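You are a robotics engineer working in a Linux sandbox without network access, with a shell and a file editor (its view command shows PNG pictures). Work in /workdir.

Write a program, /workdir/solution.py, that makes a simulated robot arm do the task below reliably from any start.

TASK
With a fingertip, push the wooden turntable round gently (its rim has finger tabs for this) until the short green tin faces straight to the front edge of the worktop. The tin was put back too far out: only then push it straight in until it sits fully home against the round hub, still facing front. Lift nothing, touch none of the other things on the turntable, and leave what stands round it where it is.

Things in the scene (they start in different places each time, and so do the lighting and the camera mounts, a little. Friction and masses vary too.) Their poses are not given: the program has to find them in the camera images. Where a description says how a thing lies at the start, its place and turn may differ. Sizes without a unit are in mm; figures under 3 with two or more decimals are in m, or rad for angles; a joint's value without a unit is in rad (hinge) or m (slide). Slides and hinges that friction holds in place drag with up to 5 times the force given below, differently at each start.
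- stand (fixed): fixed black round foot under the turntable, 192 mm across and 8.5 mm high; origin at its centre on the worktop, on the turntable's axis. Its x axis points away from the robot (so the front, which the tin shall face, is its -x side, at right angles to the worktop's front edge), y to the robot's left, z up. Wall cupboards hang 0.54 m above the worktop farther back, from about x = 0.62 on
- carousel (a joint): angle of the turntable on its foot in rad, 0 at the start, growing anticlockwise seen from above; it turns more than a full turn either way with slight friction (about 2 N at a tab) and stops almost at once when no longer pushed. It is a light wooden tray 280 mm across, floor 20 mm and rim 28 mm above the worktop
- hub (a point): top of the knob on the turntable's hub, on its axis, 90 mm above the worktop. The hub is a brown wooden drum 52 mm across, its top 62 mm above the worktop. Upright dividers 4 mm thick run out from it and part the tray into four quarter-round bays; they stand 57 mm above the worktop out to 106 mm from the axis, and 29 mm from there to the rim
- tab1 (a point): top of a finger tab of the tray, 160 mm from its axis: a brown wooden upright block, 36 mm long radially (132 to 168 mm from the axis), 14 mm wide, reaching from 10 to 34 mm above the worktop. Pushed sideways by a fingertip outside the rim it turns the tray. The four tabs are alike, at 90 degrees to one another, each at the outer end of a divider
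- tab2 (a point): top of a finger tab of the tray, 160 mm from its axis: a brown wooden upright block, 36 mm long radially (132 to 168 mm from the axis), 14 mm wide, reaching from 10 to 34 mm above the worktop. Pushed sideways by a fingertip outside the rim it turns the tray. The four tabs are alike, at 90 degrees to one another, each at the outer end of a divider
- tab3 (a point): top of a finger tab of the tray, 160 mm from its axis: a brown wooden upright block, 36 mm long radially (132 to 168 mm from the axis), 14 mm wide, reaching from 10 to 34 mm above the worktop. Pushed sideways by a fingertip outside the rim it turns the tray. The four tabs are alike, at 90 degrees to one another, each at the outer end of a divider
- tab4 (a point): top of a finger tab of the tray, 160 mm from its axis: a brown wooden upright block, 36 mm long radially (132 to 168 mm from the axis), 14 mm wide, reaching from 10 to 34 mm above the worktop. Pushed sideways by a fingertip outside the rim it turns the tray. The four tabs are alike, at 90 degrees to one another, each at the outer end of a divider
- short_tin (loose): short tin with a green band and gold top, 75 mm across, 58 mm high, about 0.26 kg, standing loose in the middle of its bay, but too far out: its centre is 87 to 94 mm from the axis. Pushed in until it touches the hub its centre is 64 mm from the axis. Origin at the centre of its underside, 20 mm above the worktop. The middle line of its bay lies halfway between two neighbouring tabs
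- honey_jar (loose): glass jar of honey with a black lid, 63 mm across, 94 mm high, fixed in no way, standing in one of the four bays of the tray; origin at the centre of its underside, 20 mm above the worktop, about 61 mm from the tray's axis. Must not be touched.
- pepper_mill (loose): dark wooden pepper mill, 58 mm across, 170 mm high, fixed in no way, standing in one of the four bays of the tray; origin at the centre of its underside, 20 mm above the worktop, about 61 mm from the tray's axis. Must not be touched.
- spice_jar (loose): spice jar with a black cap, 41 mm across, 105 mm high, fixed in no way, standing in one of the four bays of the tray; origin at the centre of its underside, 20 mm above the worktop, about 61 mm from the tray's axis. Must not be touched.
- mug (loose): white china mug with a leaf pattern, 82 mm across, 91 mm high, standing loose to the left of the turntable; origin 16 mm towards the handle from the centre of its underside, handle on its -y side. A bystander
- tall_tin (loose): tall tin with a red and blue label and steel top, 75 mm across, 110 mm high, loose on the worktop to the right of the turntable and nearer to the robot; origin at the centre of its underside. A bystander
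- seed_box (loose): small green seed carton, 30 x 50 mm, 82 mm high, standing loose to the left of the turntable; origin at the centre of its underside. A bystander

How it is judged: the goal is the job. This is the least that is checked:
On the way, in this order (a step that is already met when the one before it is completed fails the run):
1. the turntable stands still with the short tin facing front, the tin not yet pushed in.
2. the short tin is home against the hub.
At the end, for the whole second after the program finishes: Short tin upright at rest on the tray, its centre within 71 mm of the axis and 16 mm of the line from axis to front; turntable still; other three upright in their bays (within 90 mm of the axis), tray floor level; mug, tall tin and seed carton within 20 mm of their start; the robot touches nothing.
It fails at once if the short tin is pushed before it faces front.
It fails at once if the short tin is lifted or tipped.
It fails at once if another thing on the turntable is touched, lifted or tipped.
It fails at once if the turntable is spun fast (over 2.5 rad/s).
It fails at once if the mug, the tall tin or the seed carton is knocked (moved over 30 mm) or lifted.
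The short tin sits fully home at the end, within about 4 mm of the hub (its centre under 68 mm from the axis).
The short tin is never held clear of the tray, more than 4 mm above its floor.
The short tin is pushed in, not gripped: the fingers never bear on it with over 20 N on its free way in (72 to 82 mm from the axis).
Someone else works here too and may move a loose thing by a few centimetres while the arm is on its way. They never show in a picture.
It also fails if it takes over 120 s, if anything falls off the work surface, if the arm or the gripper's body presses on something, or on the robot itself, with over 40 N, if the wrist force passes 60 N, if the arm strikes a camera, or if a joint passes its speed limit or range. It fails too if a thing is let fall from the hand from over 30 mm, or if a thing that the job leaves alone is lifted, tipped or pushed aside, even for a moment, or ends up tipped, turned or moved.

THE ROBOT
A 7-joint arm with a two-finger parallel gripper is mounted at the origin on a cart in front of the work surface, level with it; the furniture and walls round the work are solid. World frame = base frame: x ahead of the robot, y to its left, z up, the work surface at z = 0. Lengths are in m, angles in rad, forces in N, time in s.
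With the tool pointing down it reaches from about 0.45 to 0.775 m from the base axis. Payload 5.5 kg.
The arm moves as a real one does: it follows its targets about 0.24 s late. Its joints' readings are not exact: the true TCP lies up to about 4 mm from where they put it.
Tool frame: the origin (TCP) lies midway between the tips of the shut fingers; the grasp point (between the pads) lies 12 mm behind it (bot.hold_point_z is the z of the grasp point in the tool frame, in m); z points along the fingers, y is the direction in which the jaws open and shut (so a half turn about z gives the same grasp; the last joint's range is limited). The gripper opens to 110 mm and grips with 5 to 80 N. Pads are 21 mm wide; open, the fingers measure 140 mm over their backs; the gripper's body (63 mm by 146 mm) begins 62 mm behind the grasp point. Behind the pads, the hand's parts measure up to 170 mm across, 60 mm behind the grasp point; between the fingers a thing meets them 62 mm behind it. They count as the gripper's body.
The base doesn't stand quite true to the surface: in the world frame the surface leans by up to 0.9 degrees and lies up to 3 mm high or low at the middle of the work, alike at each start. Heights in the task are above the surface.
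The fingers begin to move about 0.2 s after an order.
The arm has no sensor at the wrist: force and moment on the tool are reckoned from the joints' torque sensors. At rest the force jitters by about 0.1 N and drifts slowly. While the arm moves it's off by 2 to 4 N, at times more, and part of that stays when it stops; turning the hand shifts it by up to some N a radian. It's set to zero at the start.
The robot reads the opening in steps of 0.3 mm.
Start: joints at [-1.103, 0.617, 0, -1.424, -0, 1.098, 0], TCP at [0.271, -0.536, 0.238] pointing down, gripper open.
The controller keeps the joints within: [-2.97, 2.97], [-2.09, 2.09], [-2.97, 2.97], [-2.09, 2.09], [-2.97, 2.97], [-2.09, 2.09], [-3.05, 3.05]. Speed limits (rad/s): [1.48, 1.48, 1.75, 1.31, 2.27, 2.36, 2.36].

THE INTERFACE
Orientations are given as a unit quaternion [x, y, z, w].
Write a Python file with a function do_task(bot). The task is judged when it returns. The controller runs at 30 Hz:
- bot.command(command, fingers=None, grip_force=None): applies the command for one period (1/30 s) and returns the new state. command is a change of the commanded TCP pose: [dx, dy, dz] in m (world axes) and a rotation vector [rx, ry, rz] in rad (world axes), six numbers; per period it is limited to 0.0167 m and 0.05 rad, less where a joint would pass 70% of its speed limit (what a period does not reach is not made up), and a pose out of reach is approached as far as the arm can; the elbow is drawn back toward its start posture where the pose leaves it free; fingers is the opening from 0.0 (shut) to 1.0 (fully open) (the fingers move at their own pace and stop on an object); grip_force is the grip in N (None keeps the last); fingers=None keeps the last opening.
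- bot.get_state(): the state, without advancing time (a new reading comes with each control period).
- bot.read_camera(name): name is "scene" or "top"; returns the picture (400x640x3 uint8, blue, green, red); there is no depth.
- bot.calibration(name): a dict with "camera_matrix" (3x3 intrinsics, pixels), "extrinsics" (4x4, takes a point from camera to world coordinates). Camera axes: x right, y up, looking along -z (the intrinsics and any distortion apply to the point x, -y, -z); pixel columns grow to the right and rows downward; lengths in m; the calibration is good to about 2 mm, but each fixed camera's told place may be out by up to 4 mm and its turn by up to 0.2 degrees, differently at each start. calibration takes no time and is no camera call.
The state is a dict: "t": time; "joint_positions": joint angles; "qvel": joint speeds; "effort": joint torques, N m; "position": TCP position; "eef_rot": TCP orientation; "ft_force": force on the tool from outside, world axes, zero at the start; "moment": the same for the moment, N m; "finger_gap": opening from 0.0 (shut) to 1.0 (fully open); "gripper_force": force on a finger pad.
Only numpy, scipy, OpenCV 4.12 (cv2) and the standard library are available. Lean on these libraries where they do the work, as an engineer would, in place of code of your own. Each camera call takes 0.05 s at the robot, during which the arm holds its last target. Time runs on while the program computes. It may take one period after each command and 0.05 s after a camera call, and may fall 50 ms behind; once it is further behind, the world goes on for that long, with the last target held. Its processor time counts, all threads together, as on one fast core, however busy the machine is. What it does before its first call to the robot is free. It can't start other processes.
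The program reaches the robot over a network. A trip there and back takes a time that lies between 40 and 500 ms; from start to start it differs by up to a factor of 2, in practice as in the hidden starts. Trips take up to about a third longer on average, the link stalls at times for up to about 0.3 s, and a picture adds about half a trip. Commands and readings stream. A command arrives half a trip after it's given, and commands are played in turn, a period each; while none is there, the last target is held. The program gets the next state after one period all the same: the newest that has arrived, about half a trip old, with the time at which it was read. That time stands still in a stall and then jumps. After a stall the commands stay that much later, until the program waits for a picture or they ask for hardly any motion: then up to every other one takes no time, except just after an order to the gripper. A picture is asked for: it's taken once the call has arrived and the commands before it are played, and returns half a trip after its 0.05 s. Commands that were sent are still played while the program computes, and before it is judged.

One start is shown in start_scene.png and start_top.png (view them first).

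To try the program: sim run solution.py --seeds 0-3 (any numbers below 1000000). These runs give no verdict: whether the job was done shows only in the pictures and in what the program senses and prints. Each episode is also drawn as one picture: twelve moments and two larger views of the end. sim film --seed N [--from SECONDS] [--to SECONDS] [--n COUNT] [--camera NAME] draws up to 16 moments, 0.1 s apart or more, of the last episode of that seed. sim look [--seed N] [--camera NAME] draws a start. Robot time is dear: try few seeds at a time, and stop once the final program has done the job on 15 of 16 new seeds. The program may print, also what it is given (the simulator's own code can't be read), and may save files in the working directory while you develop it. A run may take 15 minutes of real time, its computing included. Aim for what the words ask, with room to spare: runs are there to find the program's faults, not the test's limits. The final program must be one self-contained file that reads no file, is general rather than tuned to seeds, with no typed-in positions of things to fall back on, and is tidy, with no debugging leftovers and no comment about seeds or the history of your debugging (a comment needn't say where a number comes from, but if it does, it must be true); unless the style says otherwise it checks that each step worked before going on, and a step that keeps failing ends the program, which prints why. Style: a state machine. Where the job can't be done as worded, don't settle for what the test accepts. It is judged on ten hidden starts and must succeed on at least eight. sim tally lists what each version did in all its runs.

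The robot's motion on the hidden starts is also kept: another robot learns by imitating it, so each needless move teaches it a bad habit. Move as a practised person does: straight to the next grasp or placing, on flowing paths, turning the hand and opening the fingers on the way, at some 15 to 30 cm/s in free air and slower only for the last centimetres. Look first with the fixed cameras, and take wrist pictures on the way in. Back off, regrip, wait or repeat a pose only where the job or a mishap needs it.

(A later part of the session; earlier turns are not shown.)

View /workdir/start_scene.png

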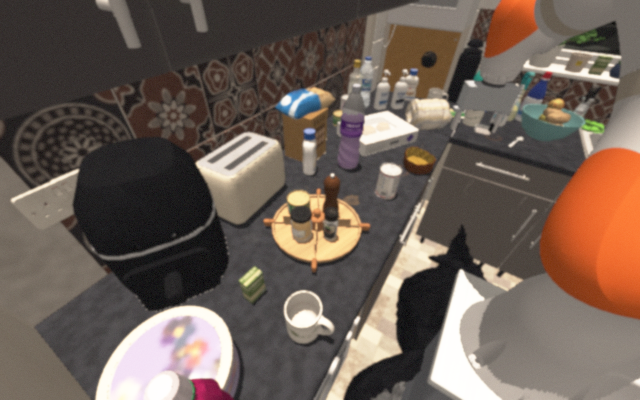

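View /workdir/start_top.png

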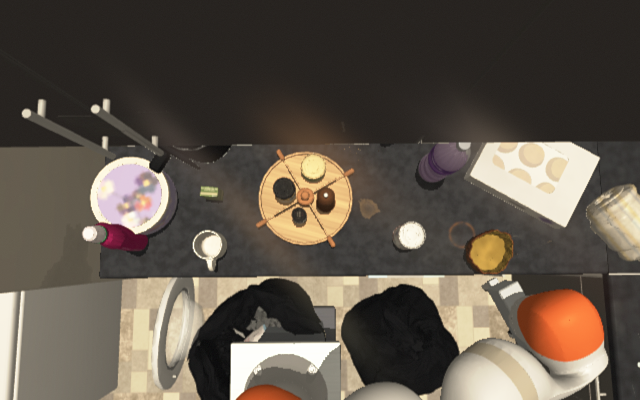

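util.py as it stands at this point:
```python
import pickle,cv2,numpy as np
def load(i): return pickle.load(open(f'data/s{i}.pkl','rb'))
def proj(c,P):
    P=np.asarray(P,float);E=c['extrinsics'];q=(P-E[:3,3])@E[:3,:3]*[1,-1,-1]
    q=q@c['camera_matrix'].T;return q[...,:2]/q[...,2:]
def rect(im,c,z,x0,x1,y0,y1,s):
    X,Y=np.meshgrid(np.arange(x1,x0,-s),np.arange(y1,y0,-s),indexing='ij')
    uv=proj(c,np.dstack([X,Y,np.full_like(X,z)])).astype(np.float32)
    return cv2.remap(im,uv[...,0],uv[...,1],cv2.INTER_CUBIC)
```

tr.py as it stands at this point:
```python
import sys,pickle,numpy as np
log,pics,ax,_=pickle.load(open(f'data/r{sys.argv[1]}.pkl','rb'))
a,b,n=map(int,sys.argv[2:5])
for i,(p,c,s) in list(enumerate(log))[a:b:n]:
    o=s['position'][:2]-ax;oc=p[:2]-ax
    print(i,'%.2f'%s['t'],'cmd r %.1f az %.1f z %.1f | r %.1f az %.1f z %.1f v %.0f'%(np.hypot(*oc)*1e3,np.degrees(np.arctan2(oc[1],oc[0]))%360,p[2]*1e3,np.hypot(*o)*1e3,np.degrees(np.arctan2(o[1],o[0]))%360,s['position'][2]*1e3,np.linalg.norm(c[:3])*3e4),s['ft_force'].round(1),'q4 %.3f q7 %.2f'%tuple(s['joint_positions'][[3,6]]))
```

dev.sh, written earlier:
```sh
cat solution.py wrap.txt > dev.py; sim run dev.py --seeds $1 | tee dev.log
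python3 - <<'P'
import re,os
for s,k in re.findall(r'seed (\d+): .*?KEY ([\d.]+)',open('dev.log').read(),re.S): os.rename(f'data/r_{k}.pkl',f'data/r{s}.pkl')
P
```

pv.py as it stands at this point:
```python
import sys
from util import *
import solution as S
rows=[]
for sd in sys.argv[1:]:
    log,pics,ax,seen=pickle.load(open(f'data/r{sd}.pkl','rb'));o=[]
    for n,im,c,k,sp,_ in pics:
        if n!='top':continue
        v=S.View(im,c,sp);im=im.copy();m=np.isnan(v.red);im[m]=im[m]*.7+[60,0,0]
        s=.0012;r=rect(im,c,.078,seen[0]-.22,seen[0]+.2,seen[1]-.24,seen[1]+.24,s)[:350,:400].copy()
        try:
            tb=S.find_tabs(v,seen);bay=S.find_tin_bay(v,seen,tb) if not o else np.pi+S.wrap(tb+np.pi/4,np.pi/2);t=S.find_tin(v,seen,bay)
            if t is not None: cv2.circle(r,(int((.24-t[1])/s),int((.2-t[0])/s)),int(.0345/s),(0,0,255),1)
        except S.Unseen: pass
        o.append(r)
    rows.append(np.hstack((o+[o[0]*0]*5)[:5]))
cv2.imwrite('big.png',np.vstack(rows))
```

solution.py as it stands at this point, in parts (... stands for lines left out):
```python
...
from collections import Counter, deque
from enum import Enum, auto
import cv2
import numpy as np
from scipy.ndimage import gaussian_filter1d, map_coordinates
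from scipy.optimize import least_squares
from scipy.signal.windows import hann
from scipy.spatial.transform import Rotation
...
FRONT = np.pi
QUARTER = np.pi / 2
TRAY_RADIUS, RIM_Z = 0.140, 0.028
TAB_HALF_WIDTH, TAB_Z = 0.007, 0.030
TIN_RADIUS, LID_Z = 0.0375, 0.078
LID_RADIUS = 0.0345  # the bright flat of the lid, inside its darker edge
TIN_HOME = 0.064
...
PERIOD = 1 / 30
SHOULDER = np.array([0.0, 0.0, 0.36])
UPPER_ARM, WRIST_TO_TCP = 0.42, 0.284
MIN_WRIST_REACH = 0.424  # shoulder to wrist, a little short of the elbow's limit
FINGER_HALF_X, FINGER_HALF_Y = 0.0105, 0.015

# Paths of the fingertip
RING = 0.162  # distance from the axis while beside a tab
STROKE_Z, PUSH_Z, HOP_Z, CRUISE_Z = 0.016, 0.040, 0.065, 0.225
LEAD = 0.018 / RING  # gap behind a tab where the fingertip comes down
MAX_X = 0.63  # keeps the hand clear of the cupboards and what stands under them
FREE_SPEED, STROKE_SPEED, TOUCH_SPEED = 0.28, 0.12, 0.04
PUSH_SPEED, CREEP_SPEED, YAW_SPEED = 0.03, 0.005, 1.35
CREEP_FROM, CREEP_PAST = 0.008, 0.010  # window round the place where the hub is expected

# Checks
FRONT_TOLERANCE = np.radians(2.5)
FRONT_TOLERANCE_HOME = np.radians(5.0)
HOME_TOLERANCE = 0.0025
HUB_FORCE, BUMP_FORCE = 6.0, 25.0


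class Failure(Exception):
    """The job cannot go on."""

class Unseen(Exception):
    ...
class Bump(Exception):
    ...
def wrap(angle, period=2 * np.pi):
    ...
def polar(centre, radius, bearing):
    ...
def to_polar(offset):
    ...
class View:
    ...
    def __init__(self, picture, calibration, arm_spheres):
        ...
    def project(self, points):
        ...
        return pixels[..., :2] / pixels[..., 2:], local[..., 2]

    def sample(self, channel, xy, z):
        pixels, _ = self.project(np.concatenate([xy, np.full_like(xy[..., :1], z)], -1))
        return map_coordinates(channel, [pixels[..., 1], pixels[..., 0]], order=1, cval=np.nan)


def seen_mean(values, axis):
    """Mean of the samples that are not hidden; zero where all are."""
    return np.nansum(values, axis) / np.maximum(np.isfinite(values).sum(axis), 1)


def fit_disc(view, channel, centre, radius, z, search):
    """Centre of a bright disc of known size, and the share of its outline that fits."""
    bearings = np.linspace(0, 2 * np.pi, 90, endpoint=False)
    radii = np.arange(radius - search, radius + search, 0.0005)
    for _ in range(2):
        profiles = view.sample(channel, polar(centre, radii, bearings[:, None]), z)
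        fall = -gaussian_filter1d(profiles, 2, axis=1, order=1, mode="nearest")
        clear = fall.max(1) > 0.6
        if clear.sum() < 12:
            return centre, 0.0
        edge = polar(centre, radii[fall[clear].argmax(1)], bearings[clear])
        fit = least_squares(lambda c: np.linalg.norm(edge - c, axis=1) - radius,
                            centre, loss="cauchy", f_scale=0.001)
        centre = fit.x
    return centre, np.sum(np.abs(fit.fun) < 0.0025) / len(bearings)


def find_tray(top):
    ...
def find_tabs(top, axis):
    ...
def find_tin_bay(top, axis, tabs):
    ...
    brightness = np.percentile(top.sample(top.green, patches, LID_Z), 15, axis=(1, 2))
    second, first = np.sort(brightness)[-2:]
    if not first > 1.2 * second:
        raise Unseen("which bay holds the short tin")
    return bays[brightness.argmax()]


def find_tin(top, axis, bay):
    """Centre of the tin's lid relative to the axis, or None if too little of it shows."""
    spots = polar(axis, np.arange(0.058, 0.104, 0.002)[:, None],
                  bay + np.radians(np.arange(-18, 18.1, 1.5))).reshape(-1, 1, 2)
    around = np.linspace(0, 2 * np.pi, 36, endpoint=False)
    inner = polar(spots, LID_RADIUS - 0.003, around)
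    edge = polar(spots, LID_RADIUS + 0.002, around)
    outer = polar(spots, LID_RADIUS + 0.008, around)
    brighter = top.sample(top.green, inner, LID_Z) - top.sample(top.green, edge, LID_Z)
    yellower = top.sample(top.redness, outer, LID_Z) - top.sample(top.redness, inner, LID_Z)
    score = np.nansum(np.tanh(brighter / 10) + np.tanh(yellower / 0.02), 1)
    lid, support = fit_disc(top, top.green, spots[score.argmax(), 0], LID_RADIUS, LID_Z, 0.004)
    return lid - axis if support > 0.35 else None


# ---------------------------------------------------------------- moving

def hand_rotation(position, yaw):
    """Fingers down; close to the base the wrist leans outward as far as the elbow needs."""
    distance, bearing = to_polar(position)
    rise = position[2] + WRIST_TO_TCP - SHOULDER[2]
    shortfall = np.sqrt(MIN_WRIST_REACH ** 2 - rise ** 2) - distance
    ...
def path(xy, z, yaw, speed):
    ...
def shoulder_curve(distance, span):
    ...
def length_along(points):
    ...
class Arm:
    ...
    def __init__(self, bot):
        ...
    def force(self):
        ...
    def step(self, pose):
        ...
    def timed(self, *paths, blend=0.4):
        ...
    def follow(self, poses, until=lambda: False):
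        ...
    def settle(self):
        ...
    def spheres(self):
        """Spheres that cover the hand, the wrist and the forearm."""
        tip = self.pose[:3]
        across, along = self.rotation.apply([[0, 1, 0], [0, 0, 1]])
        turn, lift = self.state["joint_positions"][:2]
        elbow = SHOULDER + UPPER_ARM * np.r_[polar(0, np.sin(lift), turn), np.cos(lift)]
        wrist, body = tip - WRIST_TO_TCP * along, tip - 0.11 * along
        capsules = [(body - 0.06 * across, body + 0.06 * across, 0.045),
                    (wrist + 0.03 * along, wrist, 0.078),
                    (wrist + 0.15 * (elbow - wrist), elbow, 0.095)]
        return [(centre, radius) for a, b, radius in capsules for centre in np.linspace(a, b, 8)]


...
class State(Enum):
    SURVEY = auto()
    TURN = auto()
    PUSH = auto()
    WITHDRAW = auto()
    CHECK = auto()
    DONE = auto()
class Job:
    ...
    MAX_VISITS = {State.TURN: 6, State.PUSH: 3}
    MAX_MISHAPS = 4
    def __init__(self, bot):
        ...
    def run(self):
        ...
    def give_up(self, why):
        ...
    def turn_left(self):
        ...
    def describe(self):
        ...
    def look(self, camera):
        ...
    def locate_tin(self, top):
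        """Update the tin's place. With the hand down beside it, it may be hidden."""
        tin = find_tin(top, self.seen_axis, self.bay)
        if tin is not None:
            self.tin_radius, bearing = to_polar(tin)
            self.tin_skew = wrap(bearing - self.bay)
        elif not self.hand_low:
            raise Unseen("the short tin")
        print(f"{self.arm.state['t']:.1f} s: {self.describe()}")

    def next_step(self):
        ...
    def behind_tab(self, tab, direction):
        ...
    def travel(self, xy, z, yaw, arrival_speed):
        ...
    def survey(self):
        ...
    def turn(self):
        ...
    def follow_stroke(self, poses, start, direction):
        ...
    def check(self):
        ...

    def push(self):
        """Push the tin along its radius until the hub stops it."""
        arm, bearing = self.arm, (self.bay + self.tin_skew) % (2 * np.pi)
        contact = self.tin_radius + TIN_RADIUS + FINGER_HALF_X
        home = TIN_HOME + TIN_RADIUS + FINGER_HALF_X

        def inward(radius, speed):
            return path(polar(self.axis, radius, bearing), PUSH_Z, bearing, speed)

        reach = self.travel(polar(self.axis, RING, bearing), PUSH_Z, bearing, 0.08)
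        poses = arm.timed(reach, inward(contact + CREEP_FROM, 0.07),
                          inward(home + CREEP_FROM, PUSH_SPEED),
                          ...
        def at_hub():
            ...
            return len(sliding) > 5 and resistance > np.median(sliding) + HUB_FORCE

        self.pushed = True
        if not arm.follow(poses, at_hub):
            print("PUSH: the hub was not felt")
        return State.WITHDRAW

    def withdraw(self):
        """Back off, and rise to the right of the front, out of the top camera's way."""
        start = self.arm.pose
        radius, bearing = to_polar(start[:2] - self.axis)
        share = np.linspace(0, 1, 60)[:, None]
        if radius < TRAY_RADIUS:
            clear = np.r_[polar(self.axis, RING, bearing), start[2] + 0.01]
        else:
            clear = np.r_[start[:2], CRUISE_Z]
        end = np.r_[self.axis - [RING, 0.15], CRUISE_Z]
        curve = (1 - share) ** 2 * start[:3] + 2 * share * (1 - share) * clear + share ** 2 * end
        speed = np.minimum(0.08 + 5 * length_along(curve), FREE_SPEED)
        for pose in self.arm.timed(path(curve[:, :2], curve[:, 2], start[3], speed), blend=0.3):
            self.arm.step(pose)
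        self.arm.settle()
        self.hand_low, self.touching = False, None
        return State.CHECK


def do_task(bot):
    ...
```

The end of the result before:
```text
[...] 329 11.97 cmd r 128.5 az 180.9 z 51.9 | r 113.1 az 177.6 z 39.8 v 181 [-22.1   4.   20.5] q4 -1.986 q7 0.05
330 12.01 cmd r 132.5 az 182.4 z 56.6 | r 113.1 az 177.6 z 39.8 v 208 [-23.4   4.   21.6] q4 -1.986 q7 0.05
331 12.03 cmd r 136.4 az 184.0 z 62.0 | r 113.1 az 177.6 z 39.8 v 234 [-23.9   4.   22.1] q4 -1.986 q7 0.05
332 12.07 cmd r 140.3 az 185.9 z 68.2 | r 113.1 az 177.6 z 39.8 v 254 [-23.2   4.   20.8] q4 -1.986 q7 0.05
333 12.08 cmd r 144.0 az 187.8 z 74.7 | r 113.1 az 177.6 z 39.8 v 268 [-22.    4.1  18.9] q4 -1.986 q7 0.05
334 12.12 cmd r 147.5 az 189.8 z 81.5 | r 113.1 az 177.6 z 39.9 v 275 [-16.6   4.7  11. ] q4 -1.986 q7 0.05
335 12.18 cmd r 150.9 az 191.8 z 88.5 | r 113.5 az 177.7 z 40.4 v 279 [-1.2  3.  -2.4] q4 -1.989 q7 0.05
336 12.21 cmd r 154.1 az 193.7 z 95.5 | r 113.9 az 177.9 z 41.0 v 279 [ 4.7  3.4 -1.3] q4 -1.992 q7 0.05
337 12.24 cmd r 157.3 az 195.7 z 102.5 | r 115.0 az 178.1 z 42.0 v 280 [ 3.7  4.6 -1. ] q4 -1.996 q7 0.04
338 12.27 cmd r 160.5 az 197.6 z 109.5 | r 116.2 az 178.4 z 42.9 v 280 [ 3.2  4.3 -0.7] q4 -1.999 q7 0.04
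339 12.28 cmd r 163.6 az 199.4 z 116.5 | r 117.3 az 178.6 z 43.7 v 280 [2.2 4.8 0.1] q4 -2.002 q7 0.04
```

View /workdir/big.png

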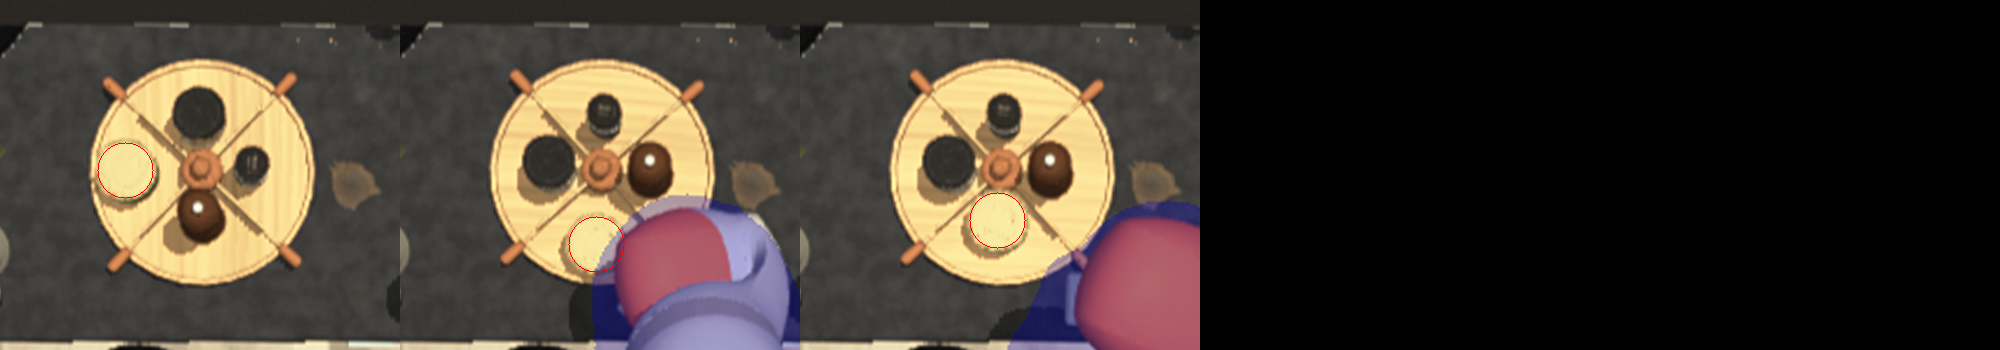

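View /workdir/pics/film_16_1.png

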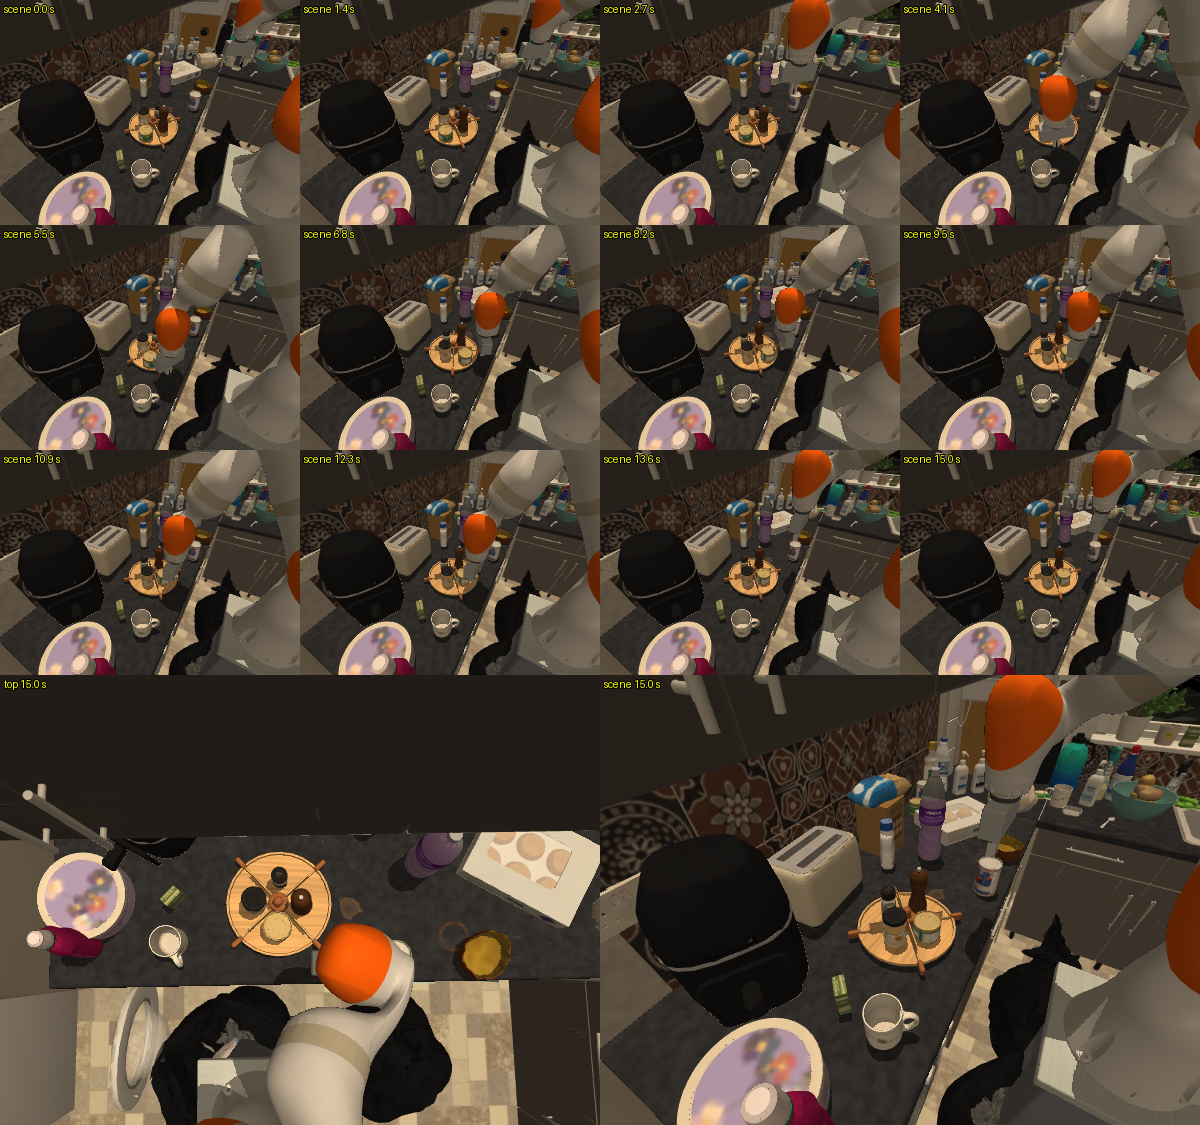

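```bash
cd /workdir; python3 - <<'E'
s=open('solution.py').read()
def rep(a,b):
    global s
    assert a in s,a
    s=s.replace(a,b)
rep("0.03, 0.005, 1.35","0.03, 0.003, 1.35")
rep("CREEP_FROM, CREEP_PAST = 0.008, 0.010  # window round the place where the hub is expected",
"CREEP_FROM, CREEP_PAST = 0.004, 0.010  # window round the place where the hub is expected\nRELEASE = 0.005  # quick step back that takes the load off once the hub is felt")
rep("6.0, 25.0","4.5, 25.0")
rep("maxlen=3","maxlen=2")
a=s.index("        def inward(radius");b=s.index("    def withdraw")
s=s[:a]+'''        radii = np.linspace(RING, home - CREEP_PAST, 120)
        speed = np.clip(CREEP_SPEED + 1.5 * (radii - home - CREEP_FROM), CREEP_SPEED, PUSH_SPEED)
        speed[radii > contact + 0.008] = 2 * PUSH_SPEED
        line = polar(self.axis, radii, bearing)
        poses = arm.timed(self.travel(line[0], PUSH_Z, bearing, 0.08),
                          path(line, PUSH_Z, bearing, speed))
        outward = polar(0, 1.0, bearing)
        resistance = deque(maxlen=24)

        def at_hub():
            resistance.append(arm.force[:2] @ outward)
            near = np.linalg.norm(arm.state["position"][:2] - self.axis) < home + 0.012
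            return near and resistance[-1] > np.median(resistance) + HUB_FORCE

        self.pushed = True
        if arm.follow(poses, at_hub):
            print("hub at", 1000 * (np.linalg.norm(arm.state["position"][:2] - self.axis) - home))
            for _ in range(2):
                arm.step(arm.pose + np.r_[outward, 0, 0] * RELEASE / 2)
        else:
            print("PUSH: the hub was not felt")
        return State.WITHDRAW

'''+s[b:]
rep('''        """Update the tin's place. With the hand down beside it, it may be hidden."""
        tin = find_tin(top, self.seen_axis, self.bay)
        if tin is not None:
            self.tin_radius, bearing = to_polar(tin)
            self.tin_skew = wrap(bearing - self.bay)
        elif not self.hand_low:
            raise Unseen("the short tin")
''','''        """Update the tin's place; a view partly hidden by the hand counts only if it has moved."""
        tin = find_tin(top, self.seen_axis, self.bay)
        if self.hand_low:
            expected = polar(0, self.tin_radius, self.bay + self.tin_skew)
            print("partial", None if tin is None else (1000*(tin - expected)).round(1))
            update = tin is not None and np.linalg.norm(tin - expected) > TIN_MOVED
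        elif tin is None:
            raise Unseen("the short tin")
        else:
            update = True
        if update:
            self.tin_radius, bearing = to_polar(tin)
            self.tin_skew = wrap(bearing - self.bay)
''')
rep("HOME_TOLERANCE = 0.0025","HOME_TOLERANCE = 0.003\nTIN_MOVED = 0.007")
rep("range(9)","range(10)")
open('solution.py','w').write(s)
E
bash dev.sh 2-4; bash dev.sh 11;  python3 pv.py 2 3 4 11
```

View /workdir/big.png

```text
seed 2: ran (15.59 s)
  peaks (forces smoothed over 0.04 s; joint_speed as a share of its limit): {'wrist_N': 25.06, 'joint_speed': 0.46}
  printed:
    0.0 s: tin -92.0 deg from the front, 95.2 mm from the axis
    ahead -1.015033560857477
    partial [-0.7 -2.6]
    6.5 s: tin +1.0 deg from the front, 95.2 mm from the axis
    hub at -0.32285596492796775
    13.8 s: tin -3.4 deg from the front, 64.7 mm from the axis
    Done tin -3.4 deg from the front, 64.7 mm from the axis
    KEY 0.37494
seed 3: ran (28.41 s)
  peaks (forces smoothed over 0.04 s; joint_speed as a share of its limit): {'wrist_N': 22.79, 'joint_speed': 0.59}
  printed:
    0.0 s: tin -172.6 deg from the front, 90.0 mm from the axis
    ahead 0.8103645954177514
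    partial [-1.4 -1. ]
    6.4 s: tin -90.8 deg from the front, 90.0 mm from the axis
    ahead 0.06036459541775989
    partial [ -1.9 -35.5]
    12.1 s: tin -21.2 deg from the front, 98.5 mm from the axis
    ahead -0.3482610665953421
    partial [10.8 34.3]
    14.9 s: tin +21.7 deg from the front, 94.5 mm from the axis
    ahead 0.29141737694042263
    partial [-0.9 -3.6]
    19.0 s: tin -0.3 deg from the front, 94.5 mm from the axis
    hub at 0.40049799967967203
    26.4 s: tin +0.4 deg from the front, 63.4 mm from the axis
    Done tin +0.4 deg from the front, 63.4 mm from the axis
    KEY 0.39044
seed 4: ran (17.98 s)
  peaks (forces smoothed over 0.04 s; joint_speed as a share of its limit): {'wrist_N': 27.7, 'joint_speed': 0.46}
  printed:
    0.0 s: tin +96.5 deg from the front, 90.0 mm from the axis
    ahead -0.774135273759239
    partial [-4.1 -0.3]
    8.0 s: tin +0.8 deg from the front, 90.0 mm from the axis
    hub at -0.923256735027897
    15.9 s: tin +0.3 deg from the front, 63.7 mm from the axis
    Done tin +0.3 deg from the front, 63.7 mm from the axis
    KEY 0.39234
seed 2 drawn, picture: /workdir/pics/film_19_2.png
seed 3 drawn, picture: /workdir/pics/film_19_3.png
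seed 4 drawn, picture: /workdir/pics/film_19_4.png
3 run
seed 11: ran (16.17 s)
  peaks (forces smoothed over 0.04 s; joint_speed as a share of its limit): {'wrist_N': 24.92, 'joint_speed': 0.5}
  printed:
    0.0 s: tin -56.8 deg from the front, 95.3 mm from the axis
    ahead 1.5201216246387286
    partial [-0.7 -2.8]
    6.0 s: tin -1.5 deg from the front, 95.3 mm from the axis
    hub at -2.5203145398561415
    14.3 s: tin -3.8 deg from the front, 65.7 mm from the axis
    Done tin -3.8 deg from the front, 65.7 mm from the axis
    KEY 0.36814
seed 11 drawn, picture: /workdir/pics/film_20_11.png
1 run
```

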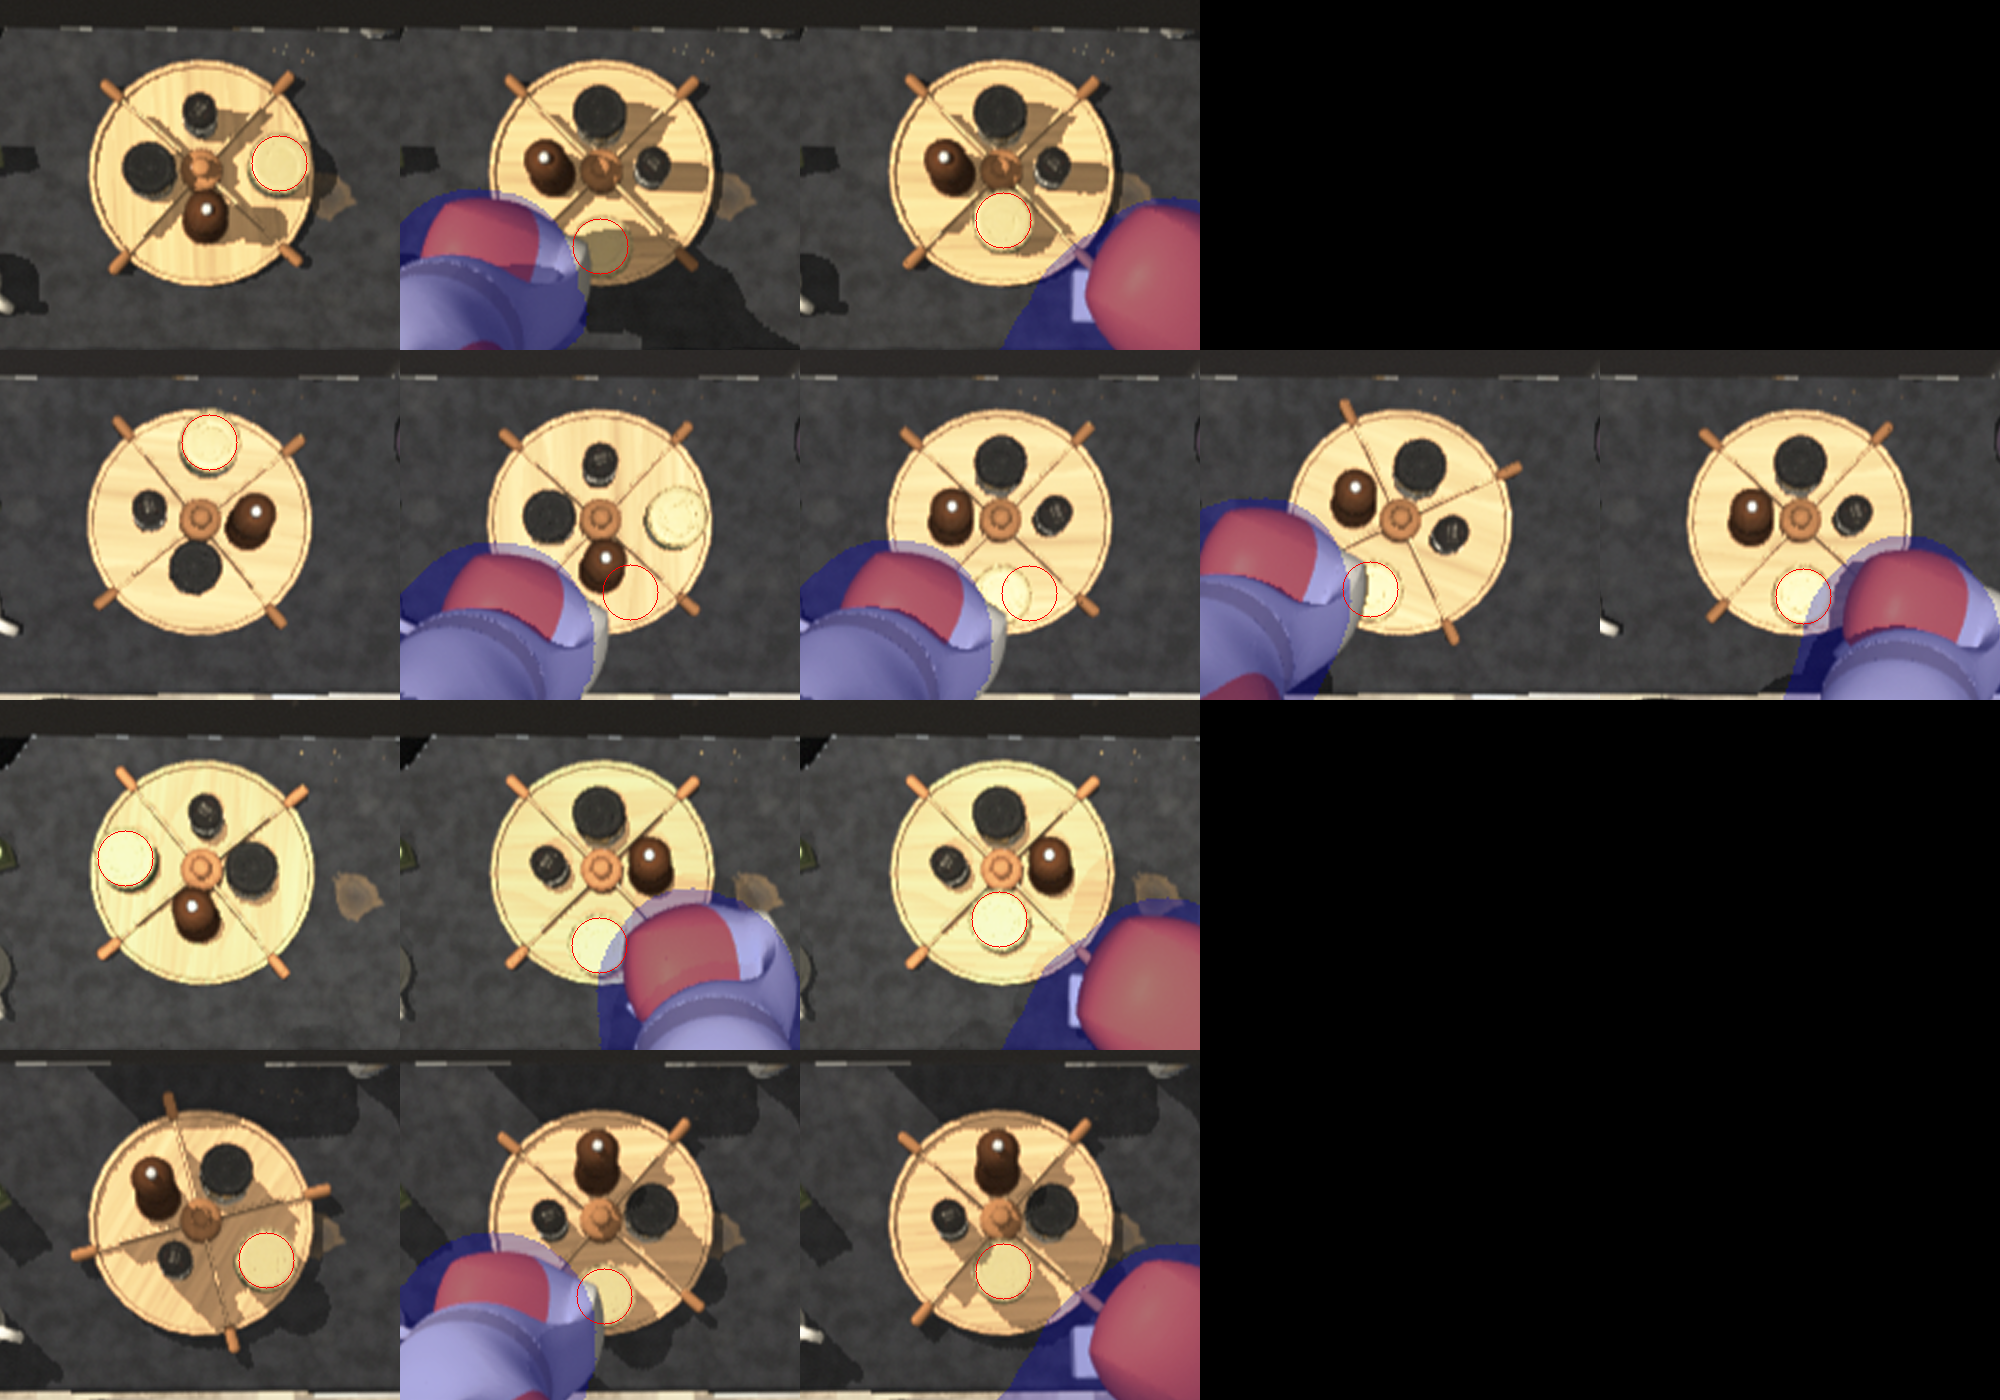

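```bash
cd /workdir; python3 - <<'E'
s=open('solution.py').read()
def rep(a,b):
    global s
    assert a in s,a
    s=s.replace(a,b)
a=s.index("def find_tin(top");b=s.index("# ---------------------------------------------------------------- moving")
s=s[:a]+'''def best_lid(top, spots):
    """The spot most like the lid, and how like (up to 1) the visible part of its outline is."""
    spots = spots.reshape(-1, 1, 2)
    around = np.linspace(0, 2 * np.pi, 36, endpoint=False)
    inner, edge, outer = (polar(spots, LID_RADIUS + d, around) for d in (-0.003, 0.002, 0.008))
    brighter = top.sample(top.green, inner, LID_Z) - top.sample(top.green, edge, LID_Z)
    yellower = top.sample(top.redness, outer, LID_Z) - top.sample(top.redness, inner, LID_Z)
    likeness = (np.tanh(brighter / 10) + np.tanh(yellower / 0.02)) / 2
    score = np.nansum(likeness, 1) / np.maximum(np.isfinite(likeness).sum(1), len(around) / 4)
    return spots[score.argmax(), 0], score.max()


def tin_is_at(top, expected):
    """Whether the lid, which may be half hidden, lies within a few millimetres of a place."""
    return best_lid(top, expected + np.dstack(np.mgrid[-3:4, -3:4]) * 0.002)[1] > 0.35


def find_tin(top, axis, bay):
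    """Centre of the tin's lid relative to the axis, from a clear view of its bay."""
    spots = polar(axis, np.arange(0.058, 0.104, 0.002)[:, None],
                  bay + np.radians(np.arange(-18, 18.1, 1.5)))
    guess, likeness = best_lid(top, spots)
    lid, support = fit_disc(top, top.green, guess, LID_RADIUS, LID_Z, 0.004)
    if likeness < 0.35 or support < 0.5:
        raise Unseen("the short tin")
    return lid - axis


'''+s[b:]
a=s.index("def seen_mean");b=s.index("def fit_disc")
s=s[:a]+s[b:]
rep('''        capsules = [(body - 0.06 * across, body + 0.06 * across, 0.045),
                    (wrist + 0.03 * along, wrist, 0.078),
                    (wrist + 0.15 * (elbow - wrist), elbow, 0.095)]''','''        side = np.cross(wrist - elbow, -along)
        housing = wrist + 0.04 * side / np.linalg.norm(side)
        capsules = [(body - 0.06 * across, body + 0.06 * across, 0.045),
                    (wrist + 0.03 * along, wrist, 0.072),
                    (housing, housing + 0.3 * (elbow - wrist), 0.068),
                    (wrist + 0.3 * (elbow - wrist), elbow, 0.085)]''')
open('solution.py','w').write(s)
E
cat > t3.py <<'E'
import sys
from util import *
import solution as S
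from scipy.spatial.transform import Rotation as R
class FB:
    def __init__(s,st): s.st=st
    def get_state(s): return s.st
def view(log,im,c,k):
    if k==0: return S.View(im,c,[])
    arm=S.Arm(FB(log[min(k+2,len(log)-1)][2]));arm.pose[:3]=log[k-1][0];return S.View(im,c,arm.spheres())
if __name__=='__main__':
  o=[]
  G=np.dstack(np.mgrid[-3:4,-3:4])*.002
  for sd in sys.argv[1:]:
    log,pics,ax,seen=pickle.load(open(f'data/r{sd}.pkl','rb'))
    for j,(n,im,c,k,sp,_) in enumerate(pics):
        if n!='top':continue
        v=view(log,im,c,k);tb=S.find_tabs(v,seen)
        if k==0 or j==len(pics)-1:
            bay=S.find_tin_bay(v,seen,tb);t=S.find_tin(v,seen,bay);print(sd,'clear',round(S.best_lid(v,seen+t+G)[1],2));r0,b0=S.to_polar(t);sk=b0-bay;continue
        bay=np.pi+S.wrap(tb+np.pi/4,np.pi/2);e=S.polar(seen,r0,bay+sk)
        print(sd,'partial',round(S.best_lid(v,e+G)[1],2),'if 15mm off:',[round(S.best_lid(v,e+G+d)[1],2) for d in([.015,0],[0,.015],[0,-.015])])
        im=im.copy();m=np.isnan(v.red);im[m]=im[m]*.7+[60,0,0]
        o.append(rect(im,c,.078,seen[0]-.22,seen[0]+.2,seen[1]-.24,seen[1]+.24,.0012)[:350,:400])
  o+=[o[0]*0]*(-len(o)%4);cv2.imwrite('big.png',np.vstack([np.hstack(o[i:i+4]) for i in range(0,len(o),4)]))
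E
python3 t3.py 1 2 3 4 11; python3 tr.py 3 0 270 5
```

View /workdir/big.png

```text
1 clear 0.95
1 partial 0.9 if 15mm off: [np.float64(0.51), np.float64(0.27), np.float64(0.5)]
1 clear 0.96
2 clear 0.99
2 partial 0.83 if 15mm off: [np.float64(0.49), np.float64(0.22), np.float64(0.48)]
2 clear 0.99
3 clear 0.71
3 partial 0.06 if 15mm off: [np.float64(0.15), np.float64(-0.13), np.float64(0.04)]
3 partial 0.79 if 15mm off: [np.float64(0.54), np.float64(0.49), np.float64(0.32)]
3 partial 0.95 if 15mm off: [np.float64(0.52), np.float64(0.74), np.float64(0.27)]
3 partial 0.86 if 15mm off: [np.float64(0.51), np.float64(0.26), np.float64(0.49)]
3 clear 0.95
4 clear 0.94
4 partial 0.97 if 15mm off: [np.float64(0.37), np.float64(0.42), np.float64(0.54)]
4 clear 0.94
11 clear 0.99
11 partial 1.0 if 15mm off: [np.float64(0.61), np.float64(0.64), np.float64(0.65)]
11 clear 1.0
0 0.91 cmd r 477.5 az 233.2 z 237.5 | r 477.5 az 233.2 z 237.5 v 2 [-0.1 -0.1 -0. ] q4 -1.424 q7 -0.00
5 1.06 cmd r 466.6 az 233.2 z 237.5 | r 477.5 az 233.2 z 237.5 v 134 [-0.  -0.  -0.1] q4 -1.424 q7 -0.00
10 1.25 cmd r 428.4 az 233.2 z 237.5 | r 477.5 az 233.2 z 237.5 v 266 [-0.1  0.  -0.1] q4 -1.424 q7 -0.00
15 1.41 cmd r 383.7 az 233.2 z 237.5 | r 476.5 az 233.2 z 237.5 v 268 [ 0.5 -0.6 -0.7] q4 -1.425 q7 -0.00
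20 1.58 cmd r 339.0 az 233.2 z 237.5 | r 465.3 az 233.2 z 237.5 v 268 [-3.3 -1.4 -0.8] q4 -1.442 q7 -0.04
25 1.73 cmd r 294.3 az 233.2 z 237.2 | r 440.4 az 233.2 z 237.4 v 267 [-1.6 -3.8 -0.3] q4 -1.476 q7 -0.11
30 1.92 cmd r 251.6 az 233.3 z 229.2 | r 394.3 az 233.3 z 237.4 v 259 [-1.  -2.2 -2.9] q4 -1.531 q7 -0.24
35 2.07 cmd r 217.6 az 233.3 z 202.6 | r 355.1 az 233.4 z 237.4 v 264 [-0.1 -1.5 -2.7] q4 -1.568 q7 -0.35
40 2.25 cmd r 194.4 az 233.3 z 164.9 | r 306.4 az 233.5 z 236.6 v 267 [-1.2 -1.2 -1.7] q4 -1.603 q7 -0.49
45 2.42 cmd r 179.2 az 233.4 z 123.1 | r 264.3 az 233.5 z 228.5 v 266 [-0.4 -0.3 -1.2] q4 -1.629 q7 -0.61
50 2.57 cmd r 170.4 az 233.4 z 83.1 | r 232.4 az 233.6 z 209.1 v 224 [-2.3 -0.9  0.2] q4 -1.653 q7 -0.73
55 2.73 cmd r 166.6 az 233.4 z 53.4 | r 206.6 az 233.6 z 178.7 v 151 [-1.1 -0.6 -1.7] q4 -1.676 q7 -0.87
60 2.88 cmd r 165.2 az 233.4 z 33.8 | r 191.2 az 233.7 z 148.4 v 100 [-1.5 -2.4 -0.3] q4 -1.690 q7 -0.98
65 3.06 cmd r 164.9 az 233.3 z 21.1 | r 177.2 az 233.7 z 105.8 v 60 [-1.9 -0.2 -3.1] q4 -1.701 q7 -1.07
70 3.25 cmd r 164.8 az 232.0 z 16.3 | r 169.2 az 233.6 z 67.7 v 35 [-2.1 -3.1 -3.5] q4 -1.703 q7 -1.10
75 3.42 cmd r 164.7 az 229.8 z 16.0 | r 166.3 az 233.5 z 44.0 v 40 [-2.5 -2.5 -2.7] q4 -1.700 q7 -1.11
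80 3.58 cmd r 164.7 az 227.4 z 16.0 | r 165.2 az 233.3 z 28.7 v 43 [-2.4 -0.2 -2.4] q4 -1.698 q7 -1.12
85 3.73 cmd r 164.6 az 224.2 z 16.0 | r 164.8 az 232.5 z 20.6 v 64 [-2.8 -0.5 -3.5] q4 -1.702 q7 -1.11
90 3.92 cmd r 164.4 az 219.2 z 16.0 | r 164.6 az 230.5 z 17.0 v 100 [-1.7  0.  -2.8] q4 -1.719 q7 -1.10
95 4.08 cmd r 164.2 az 212.6 z 16.0 | r 164.5 az 228.3 z 16.2 v 119 [-3.6 -0.7 -0.4] q4 -1.739 q7 -1.07
100 4.23 cmd r 164.0 az 205.6 z 16.0 | r 164.4 az 225.7 z 16.0 v 120 [-0.3 -6.5 -2.6] q4 -1.762 q7 -1.04
105 4.42 cmd r 163.9 az 198.7 z 16.0 | r 164.2 az 221.1 z 16.0 v 120 [-3.9 -7.2 -0.2] q4 -1.802 q7 -0.98
110 4.58 cmd r 163.7 az 191.7 z 16.0 | r 163.7 az 215.5 z 15.9 v 120 [-4.1 -7.1 -1.2] q4 -1.847 q7 -0.90
115 4.75 cmd r 163.5 az 184.7 z 16.0 | r 163.2 az 208.5 z 15.9 v 120 [-3.5 -6.8 -2.3] q4 -1.899 q7 -0.80
120 4.90 cmd r 163.3 az 177.7 z 16.0 | r 163.0 az 202.2 z 15.9 v 120 [-5.4 -6.2 -1.7] q4 -1.941 q7 -0.70
125 5.08 cmd r 163.1 az 170.7 z 16.0 | r 162.8 az 194.6 z 15.9 v 120 [-3.4 -6.   0.2] q4 -1.985 q7 -0.58
130 5.22 cmd r 162.9 az 163.7 z 16.0 | r 162.7 az 188.6 z 15.9 v 120 [-5.1 -4.3 -2.1] q4 -2.013 q7 -0.48
135 5.40 cmd r 162.8 az 156.7 z 16.0 | r 162.7 az 181.3 z 15.9 v 117 [-5.9 -5.4 -0.2] q4 -2.037 q7 -0.36
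140 5.55 cmd r 162.7 az 150.6 z 16.0 | r 162.6 az 175.0 z 15.9 v 90 [-5.4 -3.9 -0.1] q4 -2.047 q7 -0.25
145 5.67 cmd r 162.7 az 146.6 z 16.0 | r 162.4 az 169.8 z 15.9 v 54 [-5.  -4.3  2.5] q4 -2.050 q7 -0.15
150 5.89 cmd r 162.7 az 144.8 z 16.0 | r 162.2 az 160.8 z 15.9 v 15 [-6.2 -1.7  0.3] q4 -2.052 q7 0.01
155 6.08 cmd r 162.7 az 144.6 z 16.0 | r 162.1 az 153.5 z 15.9 v 0 [-3.8 -1.3  1.6] q4 -2.047 q7 0.14
160 6.22 cmd r 162.7 az 144.6 z 16.0 | r 162.2 az 149.6 z 16.0 v 0 [-3.8 -4.2  2.2] q4 -2.041 q7 0.22
165 6.91 cmd r 162.7 az 144.7 z 16.1 | r 162.4 az 144.7 z 16.1 v 2 [-0.8 -5.2  1.8] q4 -2.030 q7 0.33
170 7.07 cmd r 162.3 az 147.8 z 23.2 | r 162.4 az 144.7 z 16.1 v 140 [-1.  -5.5  2. ] q4 -2.030 q7 0.33
175 7.22 cmd r 161.7 az 158.7 z 47.7 | r 162.4 az 144.7 z 16.1 v 267 [-0.8 -5.6  1.8] q4 -2.030 q7 0.33
180 7.36 cmd r 161.7 az 171.5 z 63.7 | r 162.6 az 144.8 z 16.2 v 222 [-1.7 -0.  -0.8] q4 -2.031 q7 0.33
185 7.53 cmd r 161.7 az 184.4 z 65.0 | r 162.4 az 147.0 z 21.5 v 218 [ 1.1  0.4 -2.9] q4 -2.037 q7 0.29
190 7.71 cmd r 161.7 az 197.3 z 65.0 | r 160.9 az 154.2 z 37.8 v 218 [-0.5  0.7 -2.4] q4 -2.048 q7 0.18
195 7.90 cmd r 161.8 az 210.1 z 65.0 | r 159.1 az 166.5 z 55.9 v 218 [-1.1 -1.6 -1.2] q4 -2.052 q7 -0.04
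200 8.07 cmd r 162.0 az 222.9 z 64.6 | r 158.4 az 179.0 z 62.2 v 215 [-2.7 -1.  -2.1] q4 -2.040 q7 -0.26
205 8.22 cmd r 162.6 az 233.9 z 56.9 | r 158.1 az 191.0 z 64.0 v 174 [-1.8 -0.1 -3. ] q4 -2.000 q7 -0.48
210 8.38 cmd r 163.1 az 239.6 z 40.0 | r 157.8 az 202.6 z 64.4 v 122 [-0.7 -0.8 -3.9] q4 -1.938 q7 -0.68
215 8.57 cmd r 163.1 az 241.4 z 24.8 | r 157.9 az 218.1 z 63.9 v 80 [ 0.3 -0.3 -3.2] q4 -1.829 q7 -0.94
220 8.68 cmd r 163.1 az 240.9 z 16.9 | r 158.7 az 225.8 z 61.1 v 34 [-1.8 -1.6 -1.1] q4 -1.767 q7 -1.06
225 8.91 cmd r 163.1 az 238.8 z 16.0 | r 161.5 az 236.7 z 45.2 v 40 [-2.6 -1.6 -1.2] q4 -1.670 q7 -1.23
230 9.07 cmd r 163.0 az 236.4 z 16.0 | r 162.6 az 240.0 z 30.9 v 41 [-1.9 -0.5 -2.6] q4 -1.635 q7 -1.29
235 9.24 cmd r 162.9 az 233.6 z 16.0 | r 162.9 az 240.5 z 21.2 v 56 [-2.5 -2.  -1.4] q4 -1.627 q7 -1.31
240 9.38 cmd r 162.8 az 229.1 z 16.0 | r 163.0 az 239.6 z 17.8 v 90 [-3.  -1.5 -3.6] q4 -1.635 q7 -1.30
245 9.57 cmd r 162.6 az 222.8 z 16.0 | r 162.9 az 237.3 z 16.4 v 117 [-0.2 -1.7 -2. ] q4 -1.656 q7 -1.28
250 9.73 cmd r 162.4 az 215.8 z 16.0 | r 162.8 az 234.7 z 16.0 v 120 [-1.  -2.3 -1.5] q4 -1.680 q7 -1.25
255 9.88 cmd r 162.4 az 208.7 z 16.0 | r 162.7 az 231.7 z 16.0 v 120 [-1.6 -8.6 -0.8] q4 -1.708 q7 -1.21
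260 10.07 cmd r 162.3 az 201.7 z 16.0 | r 162.2 az 225.2 z 16.0 v 120 [-2.6 -7.  -2.6] q4 -1.765 q7 -1.12
265 10.22 cmd r 162.2 az 194.6 z 16.0 | r 161.7 az 219.3 z 15.9 v 120 [-2.8 -9.  -1.8] q4 -1.814 q7 -1.04
```

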